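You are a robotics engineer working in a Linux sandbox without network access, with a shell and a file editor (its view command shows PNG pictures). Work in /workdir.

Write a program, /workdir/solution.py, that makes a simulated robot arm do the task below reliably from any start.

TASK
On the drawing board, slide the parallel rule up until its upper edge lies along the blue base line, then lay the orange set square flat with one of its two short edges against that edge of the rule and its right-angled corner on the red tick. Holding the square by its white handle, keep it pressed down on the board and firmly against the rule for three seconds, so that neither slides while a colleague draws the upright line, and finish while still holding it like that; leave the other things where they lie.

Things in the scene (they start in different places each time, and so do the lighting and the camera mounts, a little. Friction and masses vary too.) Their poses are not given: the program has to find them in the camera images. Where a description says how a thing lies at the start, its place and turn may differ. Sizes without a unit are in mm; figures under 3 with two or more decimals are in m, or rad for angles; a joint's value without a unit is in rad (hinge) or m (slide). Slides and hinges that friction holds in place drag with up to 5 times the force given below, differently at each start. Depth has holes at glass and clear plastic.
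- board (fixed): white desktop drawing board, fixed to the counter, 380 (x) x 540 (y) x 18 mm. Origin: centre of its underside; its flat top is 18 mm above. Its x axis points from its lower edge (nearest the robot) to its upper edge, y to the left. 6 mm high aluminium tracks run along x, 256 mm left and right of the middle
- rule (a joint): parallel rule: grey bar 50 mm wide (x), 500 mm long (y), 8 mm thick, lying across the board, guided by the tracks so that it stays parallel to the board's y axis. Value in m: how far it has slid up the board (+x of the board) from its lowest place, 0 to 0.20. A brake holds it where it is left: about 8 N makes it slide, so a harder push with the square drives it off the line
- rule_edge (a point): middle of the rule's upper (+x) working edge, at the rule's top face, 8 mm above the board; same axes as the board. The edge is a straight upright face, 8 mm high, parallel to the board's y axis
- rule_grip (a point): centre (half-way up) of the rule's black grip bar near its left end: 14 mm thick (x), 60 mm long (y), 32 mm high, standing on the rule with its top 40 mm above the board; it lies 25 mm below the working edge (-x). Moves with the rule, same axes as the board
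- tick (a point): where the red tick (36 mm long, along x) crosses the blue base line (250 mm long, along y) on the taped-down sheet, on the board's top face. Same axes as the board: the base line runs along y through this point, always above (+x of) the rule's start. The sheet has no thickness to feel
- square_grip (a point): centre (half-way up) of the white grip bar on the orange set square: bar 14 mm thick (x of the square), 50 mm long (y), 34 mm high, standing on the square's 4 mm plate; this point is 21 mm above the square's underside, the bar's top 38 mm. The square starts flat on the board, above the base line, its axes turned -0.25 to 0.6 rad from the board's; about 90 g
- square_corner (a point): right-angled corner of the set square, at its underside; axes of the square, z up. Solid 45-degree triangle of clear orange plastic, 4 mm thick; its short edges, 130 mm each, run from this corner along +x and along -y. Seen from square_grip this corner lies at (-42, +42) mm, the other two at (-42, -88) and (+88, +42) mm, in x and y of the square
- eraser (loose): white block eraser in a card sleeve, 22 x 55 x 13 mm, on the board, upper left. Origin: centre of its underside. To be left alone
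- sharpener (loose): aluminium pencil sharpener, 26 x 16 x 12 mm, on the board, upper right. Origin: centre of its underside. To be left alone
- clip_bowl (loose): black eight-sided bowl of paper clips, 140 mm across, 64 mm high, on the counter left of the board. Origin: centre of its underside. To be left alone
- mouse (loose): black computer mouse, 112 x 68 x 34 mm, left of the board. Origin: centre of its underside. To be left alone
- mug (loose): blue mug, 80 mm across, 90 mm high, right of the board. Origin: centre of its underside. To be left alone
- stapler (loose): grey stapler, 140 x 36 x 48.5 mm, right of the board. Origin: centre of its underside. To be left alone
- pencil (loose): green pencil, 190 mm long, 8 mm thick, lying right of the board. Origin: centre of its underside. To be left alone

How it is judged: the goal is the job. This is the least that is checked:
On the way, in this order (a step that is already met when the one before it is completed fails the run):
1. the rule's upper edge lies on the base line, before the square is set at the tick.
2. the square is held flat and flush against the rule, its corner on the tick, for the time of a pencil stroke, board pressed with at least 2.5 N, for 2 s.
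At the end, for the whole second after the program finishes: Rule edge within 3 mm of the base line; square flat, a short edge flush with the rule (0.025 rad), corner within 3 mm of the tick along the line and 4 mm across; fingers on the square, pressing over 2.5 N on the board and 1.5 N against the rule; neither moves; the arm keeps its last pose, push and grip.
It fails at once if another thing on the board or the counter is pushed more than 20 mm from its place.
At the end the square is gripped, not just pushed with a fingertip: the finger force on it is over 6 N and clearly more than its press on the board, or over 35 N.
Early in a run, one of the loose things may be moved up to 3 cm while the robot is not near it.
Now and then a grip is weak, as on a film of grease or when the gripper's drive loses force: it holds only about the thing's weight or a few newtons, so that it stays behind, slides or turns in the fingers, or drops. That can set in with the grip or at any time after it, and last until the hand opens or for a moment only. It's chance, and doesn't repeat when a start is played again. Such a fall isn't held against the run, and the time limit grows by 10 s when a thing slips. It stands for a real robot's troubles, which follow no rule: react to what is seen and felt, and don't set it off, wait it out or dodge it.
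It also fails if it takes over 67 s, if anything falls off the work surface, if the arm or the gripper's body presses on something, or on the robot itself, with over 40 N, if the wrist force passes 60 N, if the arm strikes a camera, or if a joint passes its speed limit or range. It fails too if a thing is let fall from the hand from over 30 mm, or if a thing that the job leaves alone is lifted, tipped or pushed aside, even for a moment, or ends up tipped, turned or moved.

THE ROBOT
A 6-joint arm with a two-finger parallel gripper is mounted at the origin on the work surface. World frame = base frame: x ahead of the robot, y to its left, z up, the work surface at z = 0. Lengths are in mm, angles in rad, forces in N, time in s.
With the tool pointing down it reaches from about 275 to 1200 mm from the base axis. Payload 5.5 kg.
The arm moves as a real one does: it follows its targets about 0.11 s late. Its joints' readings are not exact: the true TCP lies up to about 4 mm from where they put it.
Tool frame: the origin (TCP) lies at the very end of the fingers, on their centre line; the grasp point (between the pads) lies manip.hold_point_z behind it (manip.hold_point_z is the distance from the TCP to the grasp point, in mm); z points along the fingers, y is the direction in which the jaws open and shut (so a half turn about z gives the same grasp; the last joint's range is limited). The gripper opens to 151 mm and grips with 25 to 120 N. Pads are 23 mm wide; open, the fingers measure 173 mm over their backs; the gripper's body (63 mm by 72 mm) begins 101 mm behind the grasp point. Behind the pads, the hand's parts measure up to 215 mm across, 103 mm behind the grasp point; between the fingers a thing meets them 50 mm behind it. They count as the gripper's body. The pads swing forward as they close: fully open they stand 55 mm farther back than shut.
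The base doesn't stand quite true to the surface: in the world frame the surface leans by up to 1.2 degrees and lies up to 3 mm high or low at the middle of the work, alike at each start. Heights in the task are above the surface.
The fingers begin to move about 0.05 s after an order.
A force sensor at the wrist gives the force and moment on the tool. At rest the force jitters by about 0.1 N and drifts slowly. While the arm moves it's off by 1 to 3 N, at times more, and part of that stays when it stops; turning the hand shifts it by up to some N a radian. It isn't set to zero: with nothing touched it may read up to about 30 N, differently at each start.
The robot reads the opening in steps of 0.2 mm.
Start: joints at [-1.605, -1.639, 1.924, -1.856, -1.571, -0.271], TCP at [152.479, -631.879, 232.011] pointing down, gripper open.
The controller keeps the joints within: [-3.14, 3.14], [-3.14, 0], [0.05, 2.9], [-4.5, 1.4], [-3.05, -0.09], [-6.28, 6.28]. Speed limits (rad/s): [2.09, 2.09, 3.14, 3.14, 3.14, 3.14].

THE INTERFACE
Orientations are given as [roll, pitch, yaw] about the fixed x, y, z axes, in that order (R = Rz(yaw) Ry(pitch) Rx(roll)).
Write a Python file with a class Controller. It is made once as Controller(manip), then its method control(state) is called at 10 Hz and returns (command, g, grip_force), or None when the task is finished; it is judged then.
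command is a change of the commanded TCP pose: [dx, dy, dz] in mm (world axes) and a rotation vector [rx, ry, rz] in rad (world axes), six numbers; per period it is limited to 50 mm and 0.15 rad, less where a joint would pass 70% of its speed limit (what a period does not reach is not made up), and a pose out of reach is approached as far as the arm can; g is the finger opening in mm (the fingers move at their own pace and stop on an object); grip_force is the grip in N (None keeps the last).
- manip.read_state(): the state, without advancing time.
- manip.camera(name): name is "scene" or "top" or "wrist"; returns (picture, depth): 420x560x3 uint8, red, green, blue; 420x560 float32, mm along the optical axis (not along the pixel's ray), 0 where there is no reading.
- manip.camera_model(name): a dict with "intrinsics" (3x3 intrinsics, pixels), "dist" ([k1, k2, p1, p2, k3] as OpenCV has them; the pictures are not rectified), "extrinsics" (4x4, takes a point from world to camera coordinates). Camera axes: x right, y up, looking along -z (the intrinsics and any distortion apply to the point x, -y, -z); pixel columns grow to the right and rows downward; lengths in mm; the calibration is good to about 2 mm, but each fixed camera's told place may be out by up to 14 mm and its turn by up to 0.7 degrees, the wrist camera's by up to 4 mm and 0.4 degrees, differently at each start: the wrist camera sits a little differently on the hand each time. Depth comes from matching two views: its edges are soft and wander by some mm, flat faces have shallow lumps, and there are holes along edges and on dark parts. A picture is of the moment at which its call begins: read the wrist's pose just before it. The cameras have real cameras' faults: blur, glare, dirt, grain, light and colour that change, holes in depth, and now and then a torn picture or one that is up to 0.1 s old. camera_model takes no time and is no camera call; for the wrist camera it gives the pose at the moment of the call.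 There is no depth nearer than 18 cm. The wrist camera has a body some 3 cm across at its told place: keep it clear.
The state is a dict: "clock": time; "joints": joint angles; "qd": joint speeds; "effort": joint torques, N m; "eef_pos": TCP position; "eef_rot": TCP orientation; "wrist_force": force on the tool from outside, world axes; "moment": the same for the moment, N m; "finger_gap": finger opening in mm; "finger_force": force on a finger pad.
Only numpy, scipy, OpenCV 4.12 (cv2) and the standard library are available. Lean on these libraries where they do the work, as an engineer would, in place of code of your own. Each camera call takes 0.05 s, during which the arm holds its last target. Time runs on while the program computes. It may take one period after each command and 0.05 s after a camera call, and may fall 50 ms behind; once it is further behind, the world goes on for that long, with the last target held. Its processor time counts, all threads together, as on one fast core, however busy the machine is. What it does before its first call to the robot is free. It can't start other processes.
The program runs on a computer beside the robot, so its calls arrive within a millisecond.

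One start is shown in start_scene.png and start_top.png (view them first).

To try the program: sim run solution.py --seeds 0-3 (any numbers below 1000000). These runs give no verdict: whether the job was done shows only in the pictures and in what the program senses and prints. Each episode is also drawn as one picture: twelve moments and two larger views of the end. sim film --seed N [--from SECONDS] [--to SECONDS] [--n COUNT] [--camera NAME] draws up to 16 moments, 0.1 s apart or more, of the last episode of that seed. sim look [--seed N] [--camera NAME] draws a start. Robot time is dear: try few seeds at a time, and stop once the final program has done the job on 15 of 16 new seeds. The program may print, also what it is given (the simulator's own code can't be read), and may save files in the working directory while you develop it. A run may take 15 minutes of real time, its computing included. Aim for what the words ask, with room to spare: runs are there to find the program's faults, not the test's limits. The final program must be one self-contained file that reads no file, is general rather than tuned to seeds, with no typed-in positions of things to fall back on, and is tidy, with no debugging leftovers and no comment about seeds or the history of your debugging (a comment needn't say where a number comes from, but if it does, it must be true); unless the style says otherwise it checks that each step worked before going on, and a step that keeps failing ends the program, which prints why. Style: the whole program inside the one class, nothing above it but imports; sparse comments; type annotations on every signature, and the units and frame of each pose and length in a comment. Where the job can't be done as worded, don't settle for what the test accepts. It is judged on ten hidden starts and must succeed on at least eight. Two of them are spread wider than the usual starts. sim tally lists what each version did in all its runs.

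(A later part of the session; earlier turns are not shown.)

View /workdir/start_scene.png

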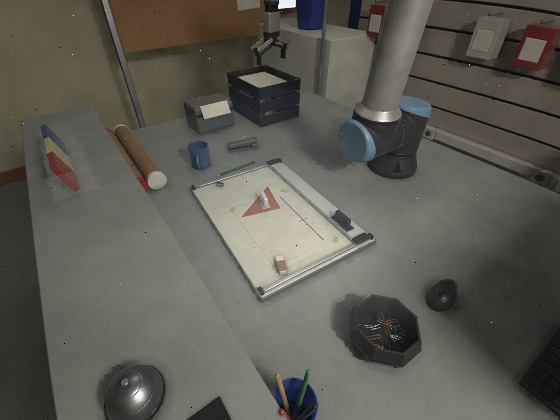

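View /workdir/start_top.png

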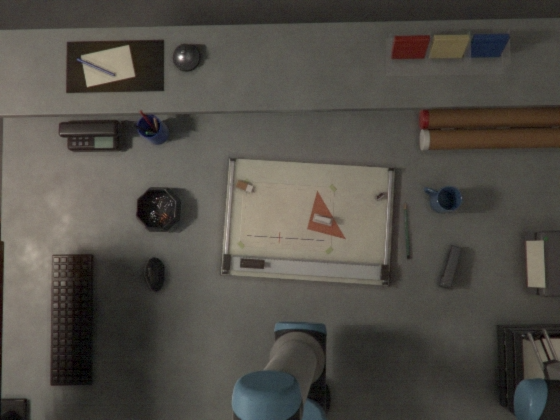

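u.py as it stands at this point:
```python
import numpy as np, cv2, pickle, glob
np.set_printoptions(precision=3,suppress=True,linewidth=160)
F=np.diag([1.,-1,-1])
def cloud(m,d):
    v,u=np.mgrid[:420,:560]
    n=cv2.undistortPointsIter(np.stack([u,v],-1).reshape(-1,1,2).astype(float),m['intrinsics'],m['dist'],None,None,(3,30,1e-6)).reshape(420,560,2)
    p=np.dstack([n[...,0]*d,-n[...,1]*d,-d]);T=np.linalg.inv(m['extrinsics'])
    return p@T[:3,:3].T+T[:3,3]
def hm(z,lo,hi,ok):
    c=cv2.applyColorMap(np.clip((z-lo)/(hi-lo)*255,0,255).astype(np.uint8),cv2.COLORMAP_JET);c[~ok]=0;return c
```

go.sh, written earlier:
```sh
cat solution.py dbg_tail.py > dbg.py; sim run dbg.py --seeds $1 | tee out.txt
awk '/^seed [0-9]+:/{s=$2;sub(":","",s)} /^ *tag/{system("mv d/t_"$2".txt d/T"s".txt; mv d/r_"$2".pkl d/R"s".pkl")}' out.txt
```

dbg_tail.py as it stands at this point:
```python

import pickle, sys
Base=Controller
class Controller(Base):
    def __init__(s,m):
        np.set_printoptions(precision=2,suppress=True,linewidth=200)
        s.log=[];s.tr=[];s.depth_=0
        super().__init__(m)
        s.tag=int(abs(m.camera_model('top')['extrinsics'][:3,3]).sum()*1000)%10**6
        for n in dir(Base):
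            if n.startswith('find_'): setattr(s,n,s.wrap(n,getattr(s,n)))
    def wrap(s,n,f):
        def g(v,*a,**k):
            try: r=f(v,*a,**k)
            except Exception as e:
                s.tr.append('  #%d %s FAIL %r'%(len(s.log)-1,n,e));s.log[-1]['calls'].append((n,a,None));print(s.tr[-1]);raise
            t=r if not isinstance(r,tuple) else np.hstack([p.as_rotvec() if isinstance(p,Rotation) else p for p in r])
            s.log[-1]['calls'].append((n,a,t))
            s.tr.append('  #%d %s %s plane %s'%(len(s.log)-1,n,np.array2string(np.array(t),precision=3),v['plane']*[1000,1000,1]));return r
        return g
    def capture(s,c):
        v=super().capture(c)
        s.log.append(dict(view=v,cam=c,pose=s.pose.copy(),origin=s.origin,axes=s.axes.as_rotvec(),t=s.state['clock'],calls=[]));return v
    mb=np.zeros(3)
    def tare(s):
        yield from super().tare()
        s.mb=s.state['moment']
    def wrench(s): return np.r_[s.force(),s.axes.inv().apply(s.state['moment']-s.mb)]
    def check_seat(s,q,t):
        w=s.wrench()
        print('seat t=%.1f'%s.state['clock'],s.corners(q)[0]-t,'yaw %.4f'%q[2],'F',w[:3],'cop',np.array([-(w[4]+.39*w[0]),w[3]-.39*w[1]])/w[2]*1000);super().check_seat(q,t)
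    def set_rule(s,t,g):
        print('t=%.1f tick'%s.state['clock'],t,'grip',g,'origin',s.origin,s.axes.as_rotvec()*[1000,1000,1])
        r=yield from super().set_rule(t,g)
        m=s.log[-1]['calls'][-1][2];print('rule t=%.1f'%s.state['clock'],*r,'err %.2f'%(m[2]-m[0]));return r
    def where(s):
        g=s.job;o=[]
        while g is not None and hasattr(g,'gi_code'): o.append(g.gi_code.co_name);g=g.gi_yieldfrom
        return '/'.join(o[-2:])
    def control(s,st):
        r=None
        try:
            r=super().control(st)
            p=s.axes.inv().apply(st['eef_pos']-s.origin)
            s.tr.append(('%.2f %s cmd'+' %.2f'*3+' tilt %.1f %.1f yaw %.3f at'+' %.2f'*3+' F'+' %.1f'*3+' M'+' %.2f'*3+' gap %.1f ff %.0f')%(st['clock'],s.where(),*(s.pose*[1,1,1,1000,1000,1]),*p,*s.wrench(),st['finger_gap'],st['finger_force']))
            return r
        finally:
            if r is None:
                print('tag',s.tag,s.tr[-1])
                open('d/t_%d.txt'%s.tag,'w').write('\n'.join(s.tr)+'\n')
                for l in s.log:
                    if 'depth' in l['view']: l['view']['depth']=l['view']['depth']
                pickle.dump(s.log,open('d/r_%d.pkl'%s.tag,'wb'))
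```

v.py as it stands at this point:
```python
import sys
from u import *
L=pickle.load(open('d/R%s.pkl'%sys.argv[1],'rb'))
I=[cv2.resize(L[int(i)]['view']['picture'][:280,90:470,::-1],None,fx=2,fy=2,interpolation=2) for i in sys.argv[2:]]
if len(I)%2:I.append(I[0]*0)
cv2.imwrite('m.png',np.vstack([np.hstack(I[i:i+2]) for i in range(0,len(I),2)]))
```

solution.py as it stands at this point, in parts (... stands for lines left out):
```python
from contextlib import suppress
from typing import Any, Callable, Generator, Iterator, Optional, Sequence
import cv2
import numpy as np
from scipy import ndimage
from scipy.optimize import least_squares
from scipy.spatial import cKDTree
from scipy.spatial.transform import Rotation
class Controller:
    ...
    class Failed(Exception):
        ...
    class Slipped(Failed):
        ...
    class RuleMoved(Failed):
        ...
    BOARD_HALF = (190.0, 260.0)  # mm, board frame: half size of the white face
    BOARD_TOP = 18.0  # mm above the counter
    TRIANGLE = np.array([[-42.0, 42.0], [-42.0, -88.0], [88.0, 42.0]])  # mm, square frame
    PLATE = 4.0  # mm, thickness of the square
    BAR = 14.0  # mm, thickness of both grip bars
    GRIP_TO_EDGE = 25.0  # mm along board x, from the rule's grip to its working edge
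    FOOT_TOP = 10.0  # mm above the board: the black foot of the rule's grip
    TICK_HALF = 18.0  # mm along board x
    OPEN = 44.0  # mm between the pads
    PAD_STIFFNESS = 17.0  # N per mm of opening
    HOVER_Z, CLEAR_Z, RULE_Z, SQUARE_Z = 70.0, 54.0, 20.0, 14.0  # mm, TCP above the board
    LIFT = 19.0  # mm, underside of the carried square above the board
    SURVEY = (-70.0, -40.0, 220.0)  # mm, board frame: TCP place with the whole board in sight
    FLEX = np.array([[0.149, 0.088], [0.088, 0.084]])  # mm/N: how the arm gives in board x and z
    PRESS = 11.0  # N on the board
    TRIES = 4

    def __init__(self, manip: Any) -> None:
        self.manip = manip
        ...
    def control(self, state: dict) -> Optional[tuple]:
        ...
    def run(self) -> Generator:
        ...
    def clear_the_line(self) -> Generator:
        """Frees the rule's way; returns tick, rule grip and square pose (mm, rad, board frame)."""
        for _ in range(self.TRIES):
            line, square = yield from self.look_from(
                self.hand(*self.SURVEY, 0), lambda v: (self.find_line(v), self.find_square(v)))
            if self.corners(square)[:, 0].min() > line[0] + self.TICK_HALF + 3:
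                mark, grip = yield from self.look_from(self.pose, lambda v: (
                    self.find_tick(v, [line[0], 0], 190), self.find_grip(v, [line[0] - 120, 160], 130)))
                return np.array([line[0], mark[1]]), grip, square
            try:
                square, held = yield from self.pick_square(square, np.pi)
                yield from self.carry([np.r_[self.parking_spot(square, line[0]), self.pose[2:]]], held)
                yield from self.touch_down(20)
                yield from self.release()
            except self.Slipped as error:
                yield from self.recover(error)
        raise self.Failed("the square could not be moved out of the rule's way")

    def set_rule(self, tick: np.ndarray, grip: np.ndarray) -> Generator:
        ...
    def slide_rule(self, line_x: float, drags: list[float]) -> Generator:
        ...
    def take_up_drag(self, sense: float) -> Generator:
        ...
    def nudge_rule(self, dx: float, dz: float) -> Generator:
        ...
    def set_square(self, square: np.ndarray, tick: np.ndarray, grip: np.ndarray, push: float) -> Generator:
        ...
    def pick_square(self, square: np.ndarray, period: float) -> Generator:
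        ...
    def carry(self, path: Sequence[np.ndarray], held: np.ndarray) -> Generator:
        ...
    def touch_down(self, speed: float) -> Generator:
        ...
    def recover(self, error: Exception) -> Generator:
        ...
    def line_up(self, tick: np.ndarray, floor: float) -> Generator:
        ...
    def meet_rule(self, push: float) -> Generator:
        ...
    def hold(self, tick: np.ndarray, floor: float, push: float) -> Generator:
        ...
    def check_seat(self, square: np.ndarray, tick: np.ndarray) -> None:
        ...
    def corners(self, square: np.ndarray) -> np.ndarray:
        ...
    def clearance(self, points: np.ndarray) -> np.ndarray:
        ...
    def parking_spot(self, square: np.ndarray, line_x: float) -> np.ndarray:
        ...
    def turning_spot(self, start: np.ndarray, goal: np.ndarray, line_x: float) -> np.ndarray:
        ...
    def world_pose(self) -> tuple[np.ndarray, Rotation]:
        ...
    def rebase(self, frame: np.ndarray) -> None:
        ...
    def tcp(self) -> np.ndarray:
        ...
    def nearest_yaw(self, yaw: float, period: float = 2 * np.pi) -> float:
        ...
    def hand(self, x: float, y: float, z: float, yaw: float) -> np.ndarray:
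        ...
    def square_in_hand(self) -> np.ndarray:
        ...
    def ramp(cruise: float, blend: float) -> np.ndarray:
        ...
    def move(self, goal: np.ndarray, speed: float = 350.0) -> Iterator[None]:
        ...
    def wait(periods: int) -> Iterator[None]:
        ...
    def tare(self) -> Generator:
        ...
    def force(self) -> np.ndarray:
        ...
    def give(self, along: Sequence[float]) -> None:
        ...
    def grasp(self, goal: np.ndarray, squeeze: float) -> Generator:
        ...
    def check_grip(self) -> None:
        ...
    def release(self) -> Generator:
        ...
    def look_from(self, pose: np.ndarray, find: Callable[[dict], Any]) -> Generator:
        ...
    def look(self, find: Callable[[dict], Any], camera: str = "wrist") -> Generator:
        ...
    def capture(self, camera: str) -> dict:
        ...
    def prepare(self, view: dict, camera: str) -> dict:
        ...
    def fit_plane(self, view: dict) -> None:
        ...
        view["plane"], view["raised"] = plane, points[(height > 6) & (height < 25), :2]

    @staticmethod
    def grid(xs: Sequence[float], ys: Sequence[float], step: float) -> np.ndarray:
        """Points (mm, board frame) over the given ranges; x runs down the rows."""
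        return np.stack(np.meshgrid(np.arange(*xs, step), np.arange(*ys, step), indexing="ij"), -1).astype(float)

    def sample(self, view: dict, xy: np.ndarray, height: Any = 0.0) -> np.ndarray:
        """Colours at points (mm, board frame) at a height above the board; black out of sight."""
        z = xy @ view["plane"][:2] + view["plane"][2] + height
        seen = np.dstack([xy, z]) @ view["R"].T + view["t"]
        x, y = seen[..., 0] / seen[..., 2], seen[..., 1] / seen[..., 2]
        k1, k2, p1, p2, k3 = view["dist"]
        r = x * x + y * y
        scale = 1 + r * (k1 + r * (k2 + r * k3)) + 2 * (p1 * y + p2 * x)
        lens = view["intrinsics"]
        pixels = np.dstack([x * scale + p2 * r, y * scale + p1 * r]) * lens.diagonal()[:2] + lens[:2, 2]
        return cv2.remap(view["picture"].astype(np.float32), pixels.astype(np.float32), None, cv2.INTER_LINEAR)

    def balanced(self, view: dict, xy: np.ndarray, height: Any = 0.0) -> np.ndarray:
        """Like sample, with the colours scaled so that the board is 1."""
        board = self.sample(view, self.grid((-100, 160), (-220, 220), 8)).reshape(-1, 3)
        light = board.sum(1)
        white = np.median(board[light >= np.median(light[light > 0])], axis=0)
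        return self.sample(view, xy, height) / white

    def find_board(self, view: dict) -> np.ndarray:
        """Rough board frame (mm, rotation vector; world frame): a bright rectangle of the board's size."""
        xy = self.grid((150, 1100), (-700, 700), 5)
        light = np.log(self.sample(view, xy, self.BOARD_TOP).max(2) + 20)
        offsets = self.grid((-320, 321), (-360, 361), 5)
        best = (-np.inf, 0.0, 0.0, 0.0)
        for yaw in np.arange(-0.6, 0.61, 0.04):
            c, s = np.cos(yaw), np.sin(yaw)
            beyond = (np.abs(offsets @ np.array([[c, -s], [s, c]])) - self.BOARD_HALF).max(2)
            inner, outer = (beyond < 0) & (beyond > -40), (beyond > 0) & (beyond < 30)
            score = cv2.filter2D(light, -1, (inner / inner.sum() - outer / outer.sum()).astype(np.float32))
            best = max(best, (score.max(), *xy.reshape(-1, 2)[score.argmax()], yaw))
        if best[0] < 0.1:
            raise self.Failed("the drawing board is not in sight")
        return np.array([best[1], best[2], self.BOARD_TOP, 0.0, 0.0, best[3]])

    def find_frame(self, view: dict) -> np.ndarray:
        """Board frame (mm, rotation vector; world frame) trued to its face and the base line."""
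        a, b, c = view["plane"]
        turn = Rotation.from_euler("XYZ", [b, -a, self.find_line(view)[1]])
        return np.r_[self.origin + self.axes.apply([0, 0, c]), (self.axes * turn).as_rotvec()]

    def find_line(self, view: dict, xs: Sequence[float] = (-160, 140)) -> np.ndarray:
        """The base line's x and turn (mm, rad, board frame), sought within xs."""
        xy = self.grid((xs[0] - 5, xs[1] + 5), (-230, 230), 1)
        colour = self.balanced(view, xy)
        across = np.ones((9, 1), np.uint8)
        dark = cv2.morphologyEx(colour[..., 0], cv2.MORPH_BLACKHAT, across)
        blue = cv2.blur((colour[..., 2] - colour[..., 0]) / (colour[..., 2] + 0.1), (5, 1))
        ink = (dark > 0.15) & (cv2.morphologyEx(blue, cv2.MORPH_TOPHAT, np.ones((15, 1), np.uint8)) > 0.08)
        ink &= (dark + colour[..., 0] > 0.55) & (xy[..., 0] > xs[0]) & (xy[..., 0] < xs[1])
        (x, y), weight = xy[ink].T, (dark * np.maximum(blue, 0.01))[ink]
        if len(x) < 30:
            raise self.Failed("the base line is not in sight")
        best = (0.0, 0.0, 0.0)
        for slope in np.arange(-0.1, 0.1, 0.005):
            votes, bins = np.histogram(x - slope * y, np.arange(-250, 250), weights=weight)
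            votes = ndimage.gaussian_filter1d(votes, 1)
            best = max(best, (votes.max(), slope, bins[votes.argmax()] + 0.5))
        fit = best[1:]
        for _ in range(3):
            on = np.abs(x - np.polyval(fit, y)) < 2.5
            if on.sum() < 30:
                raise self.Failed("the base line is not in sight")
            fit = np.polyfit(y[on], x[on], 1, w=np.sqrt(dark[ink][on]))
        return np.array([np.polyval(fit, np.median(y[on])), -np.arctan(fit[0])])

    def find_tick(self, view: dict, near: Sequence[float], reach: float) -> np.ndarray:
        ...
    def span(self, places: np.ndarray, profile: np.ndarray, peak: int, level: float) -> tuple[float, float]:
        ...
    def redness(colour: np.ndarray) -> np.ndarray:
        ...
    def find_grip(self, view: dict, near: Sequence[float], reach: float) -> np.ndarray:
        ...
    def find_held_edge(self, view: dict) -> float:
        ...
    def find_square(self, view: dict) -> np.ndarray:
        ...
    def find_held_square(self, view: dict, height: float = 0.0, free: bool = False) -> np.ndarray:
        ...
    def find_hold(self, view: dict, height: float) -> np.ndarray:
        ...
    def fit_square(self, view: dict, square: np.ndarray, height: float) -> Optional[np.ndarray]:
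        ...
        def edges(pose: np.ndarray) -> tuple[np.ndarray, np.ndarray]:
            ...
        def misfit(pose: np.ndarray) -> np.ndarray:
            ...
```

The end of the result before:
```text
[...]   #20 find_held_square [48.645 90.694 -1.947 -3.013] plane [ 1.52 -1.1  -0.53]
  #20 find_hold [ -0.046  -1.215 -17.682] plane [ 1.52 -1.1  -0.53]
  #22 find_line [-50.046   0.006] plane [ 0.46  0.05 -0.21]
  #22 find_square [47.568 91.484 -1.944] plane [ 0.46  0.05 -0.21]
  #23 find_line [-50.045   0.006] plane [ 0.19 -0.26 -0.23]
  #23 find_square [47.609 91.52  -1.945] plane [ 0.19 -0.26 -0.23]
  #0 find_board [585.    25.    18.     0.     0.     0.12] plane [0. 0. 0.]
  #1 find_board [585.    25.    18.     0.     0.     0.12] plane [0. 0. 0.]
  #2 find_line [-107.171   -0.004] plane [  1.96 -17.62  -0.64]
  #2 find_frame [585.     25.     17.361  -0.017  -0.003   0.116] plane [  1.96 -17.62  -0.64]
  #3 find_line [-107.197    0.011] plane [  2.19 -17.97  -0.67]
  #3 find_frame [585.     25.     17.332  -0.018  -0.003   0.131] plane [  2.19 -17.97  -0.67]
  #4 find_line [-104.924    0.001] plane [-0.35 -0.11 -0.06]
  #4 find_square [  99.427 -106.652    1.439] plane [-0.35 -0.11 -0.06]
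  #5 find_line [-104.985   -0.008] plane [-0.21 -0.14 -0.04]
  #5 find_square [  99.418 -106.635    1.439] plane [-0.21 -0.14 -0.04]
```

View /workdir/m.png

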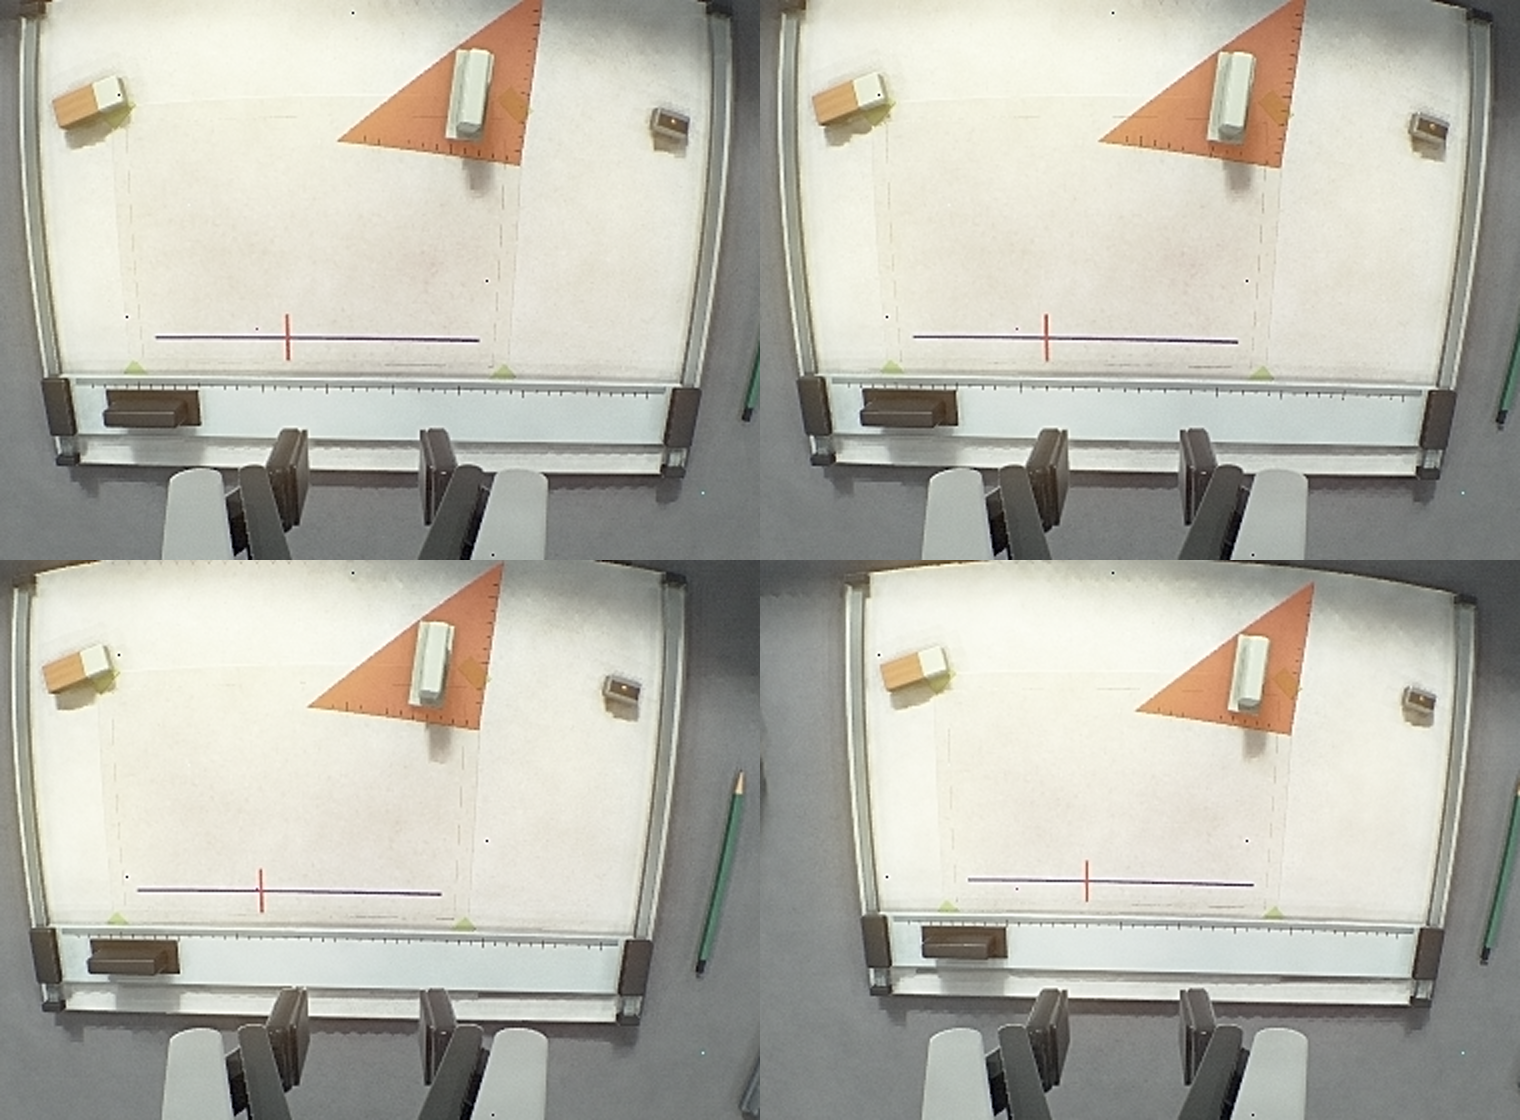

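```bash
cd /workdir; cat > ed.py <<'E'
class Ed:
    def __init__(s,f): s.f=f;s.s=open(f).read()
    def between(s,a,b,new):
        i=s.s.index(a);j=s.s.index(b,i);s.s=s.s[:i]+new+s.s[j:]
    def rep(s,a,b):
        assert a in s.s,a
        s.s=s.s.replace(a,b)
    def save(s): open(s.f,'w').write(s.s)
E
python3 - <<'E'
from ed import Ed
e=Ed('solution.py')
e.between('    def sample(','        z = xy @','''    def sample(self, view: dict, xy: np.ndarray, height: Any = 0.0, layer: str = "picture") -> np.ndarray:
        """A view's values at points (mm, board frame) at a height above the board; 0 out of sight."""
''')
e.rep('''        return cv2.remap(view["picture"].astype(np.float32), pixels.astype(np.float32), None, cv2.INTER_LINEAR)''',
'''        blend = cv2.INTER_LINEAR if layer == "picture" else cv2.INTER_NEAREST
        return cv2.remap(view[layer].astype(np.float32), pixels.astype(np.float32), None, blend)''')
e.between('    def find_board','    def find_frame','''    def find_board(self, view: dict) -> np.ndarray:
        """Rough board frame (mm, rotation vector; world frame): a bright, raised rectangle."""
        xy = self.grid((100, 1150), (-760, 760), 8)  # mm, world frame
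        depth = self.sample(view, xy, self.BOARD_TOP, "depth")
        expected = xy @ view["R"][2, :2] + self.BOARD_TOP * view["R"][2, 2] + view["t"][2]
        height = (1 - depth / expected) * view["eye"][2]
        low = np.abs(height) < 55
        if not low.any():
            raise self.Failed("the top camera has no depth on the counter")
        light = np.log(self.sample(view, xy, self.BOARD_TOP).max(2) + 20)
        cue = low * (height / self.BOARD_TOP + 2 * np.maximum(light, np.median(light[low]) - 0.2))

        def mean_under(mask: np.ndarray) -> np.ndarray:
            kernel = (mask / mask.sum()).astype(np.float32)
            total, cover = (cv2.filter2D(layer.astype(np.float32), -1, kernel, borderType=cv2.BORDER_CONSTANT)
                            for layer in (cue, low))
            return total / np.where(cover > 0.6, cover, np.nan)

        offsets = self.grid((-320, 321), (-360, 361), 8)
        best = (0.0, 0.0, 0.0, 0.0)
        for yaw in np.arange(-0.6, 0.61, 0.05):
            c, s = np.cos(yaw), np.sin(yaw)
            beyond = (np.abs(offsets @ np.array([[c, -s], [s, c]])) - self.BOARD_HALF).max(2)
            score = np.nan_to_num(mean_under(np.abs(beyond + 30) < 30) - mean_under(np.abs(beyond - 18) < 18))
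            best = max(best, (score.max(), *xy.reshape(-1, 2)[score.argmax()], yaw))
        if best[0] < 0.7:
            raise self.Failed("the drawing board is not in sight")
        return np.array([best[1], best[2], self.BOARD_TOP, 0.0, 0.0, best[3]])

''')
e.rep('self.find_line(view)[1]])','self.find_rule_and_line(view)[1][1]])')
e.rep('''    def find_line(self, view: dict, xs: Sequence[float] = (-160, 140))''','''    def find_rule_and_line(self, view: dict) -> tuple[np.ndarray, np.ndarray]:
        """The rule's grip, sought over the board's left half, and the base line above the rule."""
        half_x, half_y = self.BOARD_HALF
        grip = self.find_grip(view, (-half_x / 2, half_y / 2), 160)
        return grip, self.find_line(view, (grip[0] + self.GRIP_TO_EDGE + 10, half_x - 50))

    def find_line(self, view: dict, xs: Sequence[float])''')
e.between('        across = np.ones((9, 1)','        if len(x) < 30','''        dark = cv2.morphologyEx(colour[..., 1], cv2.MORPH_BLACKHAT, np.ones((9, 1), np.uint8))
        blue = cv2.blur(colour[..., 2] - colour[..., 1], (9, 1))
        paper = ndimage.uniform_filter1d(self.redness(colour), 15, axis=0) < 0.15
        ink = paper & (dark > 0.15) & (xy[..., 0] > xs[0]) & (xy[..., 0] < xs[1])
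        (x, y), weight = xy[ink].T, (dark * np.maximum(blue, 0.01))[ink]
''')
e.rep('''        return np.array([np.polyval(fit, np.median''','''        if blue[ink][on].mean() < 0.02:
            raise self.Failed("no blue line is in sight")
        return np.array([np.polyval(fit, np.median''')
e.between('            line, square = yield from','                return np.array([line[0]','''            grip, line, square = yield from self.look_from(
                self.hand(*self.SURVEY, 0), lambda v: (*self.find_rule_and_line(v), self.find_square(v)))
            if self.corners(square)[:, 0].min() > line[0] + self.TICK_HALF + 3:
                mark = yield from self.look_from(self.pose, lambda v: self.find_tick(v, (line[0], 0), 190))
''')
e.rep('(-70.0, -40.0, 220.0)','(-60.0, -40.0, 200.0)')
e.save()
e=Ed('dbg_tail.py')
e.rep("l['view']['depth']=l['view']['depth']","l['view']['depth']=(l['view']['depth']*10).clip(0,65000).astype(np.uint16)")
e.rep("open('d/r_%d.pkl'%s.tag,'wb')","gzip.open('d/r_%d.pkl'%s.tag,'wb',1)")
e.rep("pickle.dump(s.log,","pickle.dump(s.log[:75],")
e.rep("import pickle, sys","import pickle, sys, gzip")
e.save()
E
sed -i "s/pickle.load(open(/pickle.load(gzip.open(/; s/^import sys/import sys,gzip/" v.py
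cat > a3.py <<'E'
from u import *
import time
from solution import *
L=pickle.load(open(glob.glob('d/e_*')[0],'rb'))
class M:
    def read_state(s): return L[0]['state']
c=Controller(M())
def T(f,*a):
    t=time.time()
    try:r=f(*a)
    except c.Failed as e:r=e
    print(f.__name__,r,round(time.time()-t,3));return r
if __name__=='__main__':
  for n in (1,2):
    R=pickle.load(open('d/R%d.pkl'%n,'rb'))
    for l in R[:7]:
        c.origin=l['origin'];c.axes=Rotation.from_rotvec(l['axes'])
        T(c.find_board if l['cam']=='top' else c.find_rule_and_line,l['view'])
E
python3 a3.py
cat solution.py dbg_tail.py > p2.py; cat >> p2.py <<'E'
    def run(s):
        print((yield from s.look(s.find_board,'top')))
E
sed -i 's/        if best\[0\] < 0.7:/        print(round(best[0],2))\n&/' p2.py; sim run p2.py --seeds 3-8 | grep -v 'peaks\|printed'
```

```text
find_board [588.   24.   18.    0.    0.    0.1] 0.171
find_board [588.   24.   18.    0.    0.    0.1] 0.164
find_rule_and_line (array([-126.613,  136.955]), array([-72.103,  -0.012])) 0.041
find_rule_and_line (array([-126.548,  136.988]), array([-72.084,  -0.012])) 0.03
find_rule_and_line (array([-124.897,  138.16 ]), array([-72.327,  -0.023])) 0.032
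find_rule_and_line (array([-124.873,  138.146]), array([-72.327,  -0.023])) 0.033
find_rule_and_line (array([-124.896,  138.195]), array([-72.349,  -0.023])) 0.031
find_board [604.   80.   18.    0.    0.   -0.1] 0.167
find_board [604.   80.   18.    0.    0.   -0.1] 0.168
find_rule_and_line (array([-158.481,  160.854]), array([-70.842,  -0.022])) 0.034
find_rule_and_line (array([-158.505,  160.908]), array([-70.824,  -0.022])) 0.033
find_rule_and_line (array([-161.87 ,  157.821]), array([-70.986,   0.   ])) 0.035
find_rule_and_line (array([-161.895,  157.879]), array([-70.996,   0.   ])) 0.034
find_rule_and_line (array([-161.876,  157.856]), array([-71.004,   0.   ])) 0.034
seed 3: ran (1.83 s, 0.33 s of it while the program computed)
    1.38
    1.36
    [588. -40.  18.   0.   0.   0.]
    tag 269829 0.29 run cmd 152.51 -631.88 232.01 tilt 0.0 -0.0 yaw -1.334 at 152.48 -631.88 232.01 F 2.1 -0.1 0.4 M -0.00 -0.03 0.02 gap 150.8 ff 0
seed 4: ran (1.82 s, 0.33 s of it while the program computed)
    1.73
    1.65
    [620.   80.   18.    0.    0.   -0.1]
    tag 256263 0.30 run cmd 152.49 -631.86 231.99 tilt 0.1 -0.0 yaw -1.334 at 152.49 -631.89 232.02 F -5.1 -0.7 -1.5 M -0.02 0.15 0.04 gap 150.8 ff 0
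seed 5: ran (1.82 s, 0.33 s of it while the program computed)
    1.71
    1.75
    [628.   -32.    18.     0.     0.    -0.05]
    tag 240475 0.28 run cmd 152.50 -631.89 232.02 tilt -0.1 -0.0 yaw -1.334 at 152.50 -631.86 232.02 F 0.9 -5.0 -1.2 M -0.35 -0.03 -0.17 gap 150.8 ff 0
seed 6: ran (1.83 s, 0.33 s of it while the program computed)
    1.63
    1.65
    [596. -48.  18.   0.   0.   0.]
    tag 292180 0.30 run cmd 152.45 -631.88 232.02 tilt -0.0 0.0 yaw -1.334 at 152.47 -631.88 232.04 F -2.5 5.4 0.6 M 0.18 0.08 -0.15 gap 150.8 ff 0
seed 7: ran (1.8 s, 0.3 s of it while the program computed)
    1.7
    1.62
    [604.    56.    18.     0.     0.    -0.05]
    tag 245558 0.28 run cmd 152.47 -631.90 232.01 tilt -0.0 -0.0 yaw -1.334 at 152.50 -631.87 232.00 F 1.2 -4.0 0.2 M -0.09 -0.03 -0.03 gap 150.8 ff 0
seed 8: ran (1.81 s, 0.31 s of it while the program computed)
    1.76
    1.72
    [588.    40.    18.     0.     0.     0.05]
    tag 298278 0.29 run cmd 152.50 -631.89 232.04 tilt -0.0 -0.0 yaw -1.334 at 152.48 -631.87 231.99 F -0.3 0.0 3.7 M 0.07 -0.02 0.00 gap 150.8 ff 0
seed 3 drawn, picture: /workdir/pics/film_15_3.png
seed 4 drawn, picture: /workdir/pics/film_15_4.png
seed 5 drawn, picture: /workdir/pics/film_15_5.png
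seed 6 drawn, picture: /workdir/pics/film_15_6.png
seed 7 drawn, picture: /workdir/pics/film_15_7.png
seed 8 drawn, picture: /workdir/pics/film_15_8.png
6 run
```

```bash
cd /workdir; mkdir -p d/top; mv d/r_* d/top; rm d/t_* d/R?.pkl; sed -i 's/np.arange(-0.1, 0.1, 0.005)/np.arange(-0.15, 0.15, 0.005)/' solution.py; bash go.sh 0-1,3
```

```text
seed 0: ran (21.11 s, 0.76 s of it while the program computed)
  peaks (forces smoothed over 0.04 s; joint_speed as a share of its limit): {'wrist_N': 14.54, 'joint_speed': 0.36}
  printed:
      #16 find_tick FAIL Failed('the red tick is not in sight')
      #17 find_tick FAIL Failed('the red tick is not in sight')
      #18 find_tick FAIL Failed('the red tick is not in sight')
      #19 find_tick FAIL Failed('the red tick is not in sight')
      #20 find_tick FAIL Failed('the red tick is not in sight')
      #21 find_tick FAIL Failed('the red tick is not in sight')
      #22 find_tick FAIL Failed('the red tick is not in sight')
      #23 find_tick FAIL Failed('the red tick is not in sight')
      #24 find_tick FAIL Failed('the red tick is not in sight')
      #25 find_tick FAIL Failed('the red tick is not in sight')
      #26 find_tick FAIL Failed('the red tick is not in sight')
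      #27 find_tick FAIL Failed('the red tick is not in sight')
      #28 find_tick FAIL Failed('the red tick is not in sight')
      #29 find_tick FAIL Failed('the red tick is not in sight')
      #30 find_tick FAIL Failed('the red tick is not in sight')
      #31 find_tick FAIL Failed('the red tick is not in sight')
      #32 find_tick FAIL Failed('the red tick is not in sight')
      #33 find_tick FAIL Failed('the red tick is not in sight')
      #34 find_tick FAIL Failed('the red tick is not in sight')
      #35 find_tick FAIL Failed('the red tick is not in sight')
      #36 find_tick FAIL Failed('the red tick is not in sight')
    Stopped: the red tick is not in sight
    tag 250998 19.33 run cmd -60.00 -15.00 270.00 tilt 0.0 0.0 yaw 0.000 at -59.98 -15.04 270.03 F -0.8 -1.2 0.6 M -0.05 -0.01 -0.01 gap 44.0 ff 0
seed 1: ran (38.87 s, 0.87 s of it while the program computed)
  peaks (forces smoothed over 0.04 s; joint_speed as a share of its limit): {'wrist_N': 24.81, 'joint_speed': 0.53}
  printed:
    t=4.5 tick [-74.87  26.17] grip [-132.84  137.75] origin [588.    24.    17.36] [-17.77  -2.85   0.11]
    rule t=14.8 [-70.65  24.85] [-97.12 134.57] 12.537457986146553 err 0.89
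    seat t=34.6 [-0.42 -0.25] yaw -0.0018 F [ 5.91  3.47 11.44] cop [19.39 -7.72]
    seat t=36.9 [-0.46 -0.26] yaw -0.0014 F [ 5.96  3.12 11.  ] cop [26.78  4.78]
    Done: the square is held against the rule at the tick.
    tag 272440 36.92 run cmd -33.41 -19.79 12.35 tilt 0.0 0.0 yaw -4.714 at -31.68 -20.05 13.56 F 6.0 3.1 11.0 M 1.27 -2.62 0.01 gap 10.5 ff 64
seed 3: ran (36.86 s, 0.86 s of it while the program computed)
  peaks (forces smoothed over 0.04 s; joint_speed as a share of its limit): {'wrist_N': 22.65, 'joint_speed': 0.56}
  printed:
    t=4.4 tick [-76.29  28.3 ] grip [-129.9   183.12] origin [588.   -40.    18.12] [-15.8   -3.72   0.02]
    rule t=14.6 [-76.17  27.21] [-99.86 179.27] 12.423257564632252 err 0.97
    seat t=32.6 [-0.1  -0.28] yaw -0.0010 F [ 6.22  3.8  11.16] cop [-14.47  -2.84]
    seat t=34.9 [-0.1 -0.3] yaw -0.0008 F [ 6.35  3.86 11.14] cop [-15.52  -4.33]
    Done: the square is held against the rule at the tick.
    tag 269829 34.92 run cmd -35.92 -13.95 13.02 tilt 0.0 0.0 yaw 1.571 at -34.35 -14.16 14.14 F 6.3 3.9 11.1 M 1.46 -2.30 -0.03 gap 10.5 ff 64
seed 0 drawn, picture: /workdir/pics/film_18_0.png
seed 1 drawn, picture: /workdir/pics/film_18_1.png
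seed 3 drawn, picture: /workdir/pics/film_18_3.png
3 run
```

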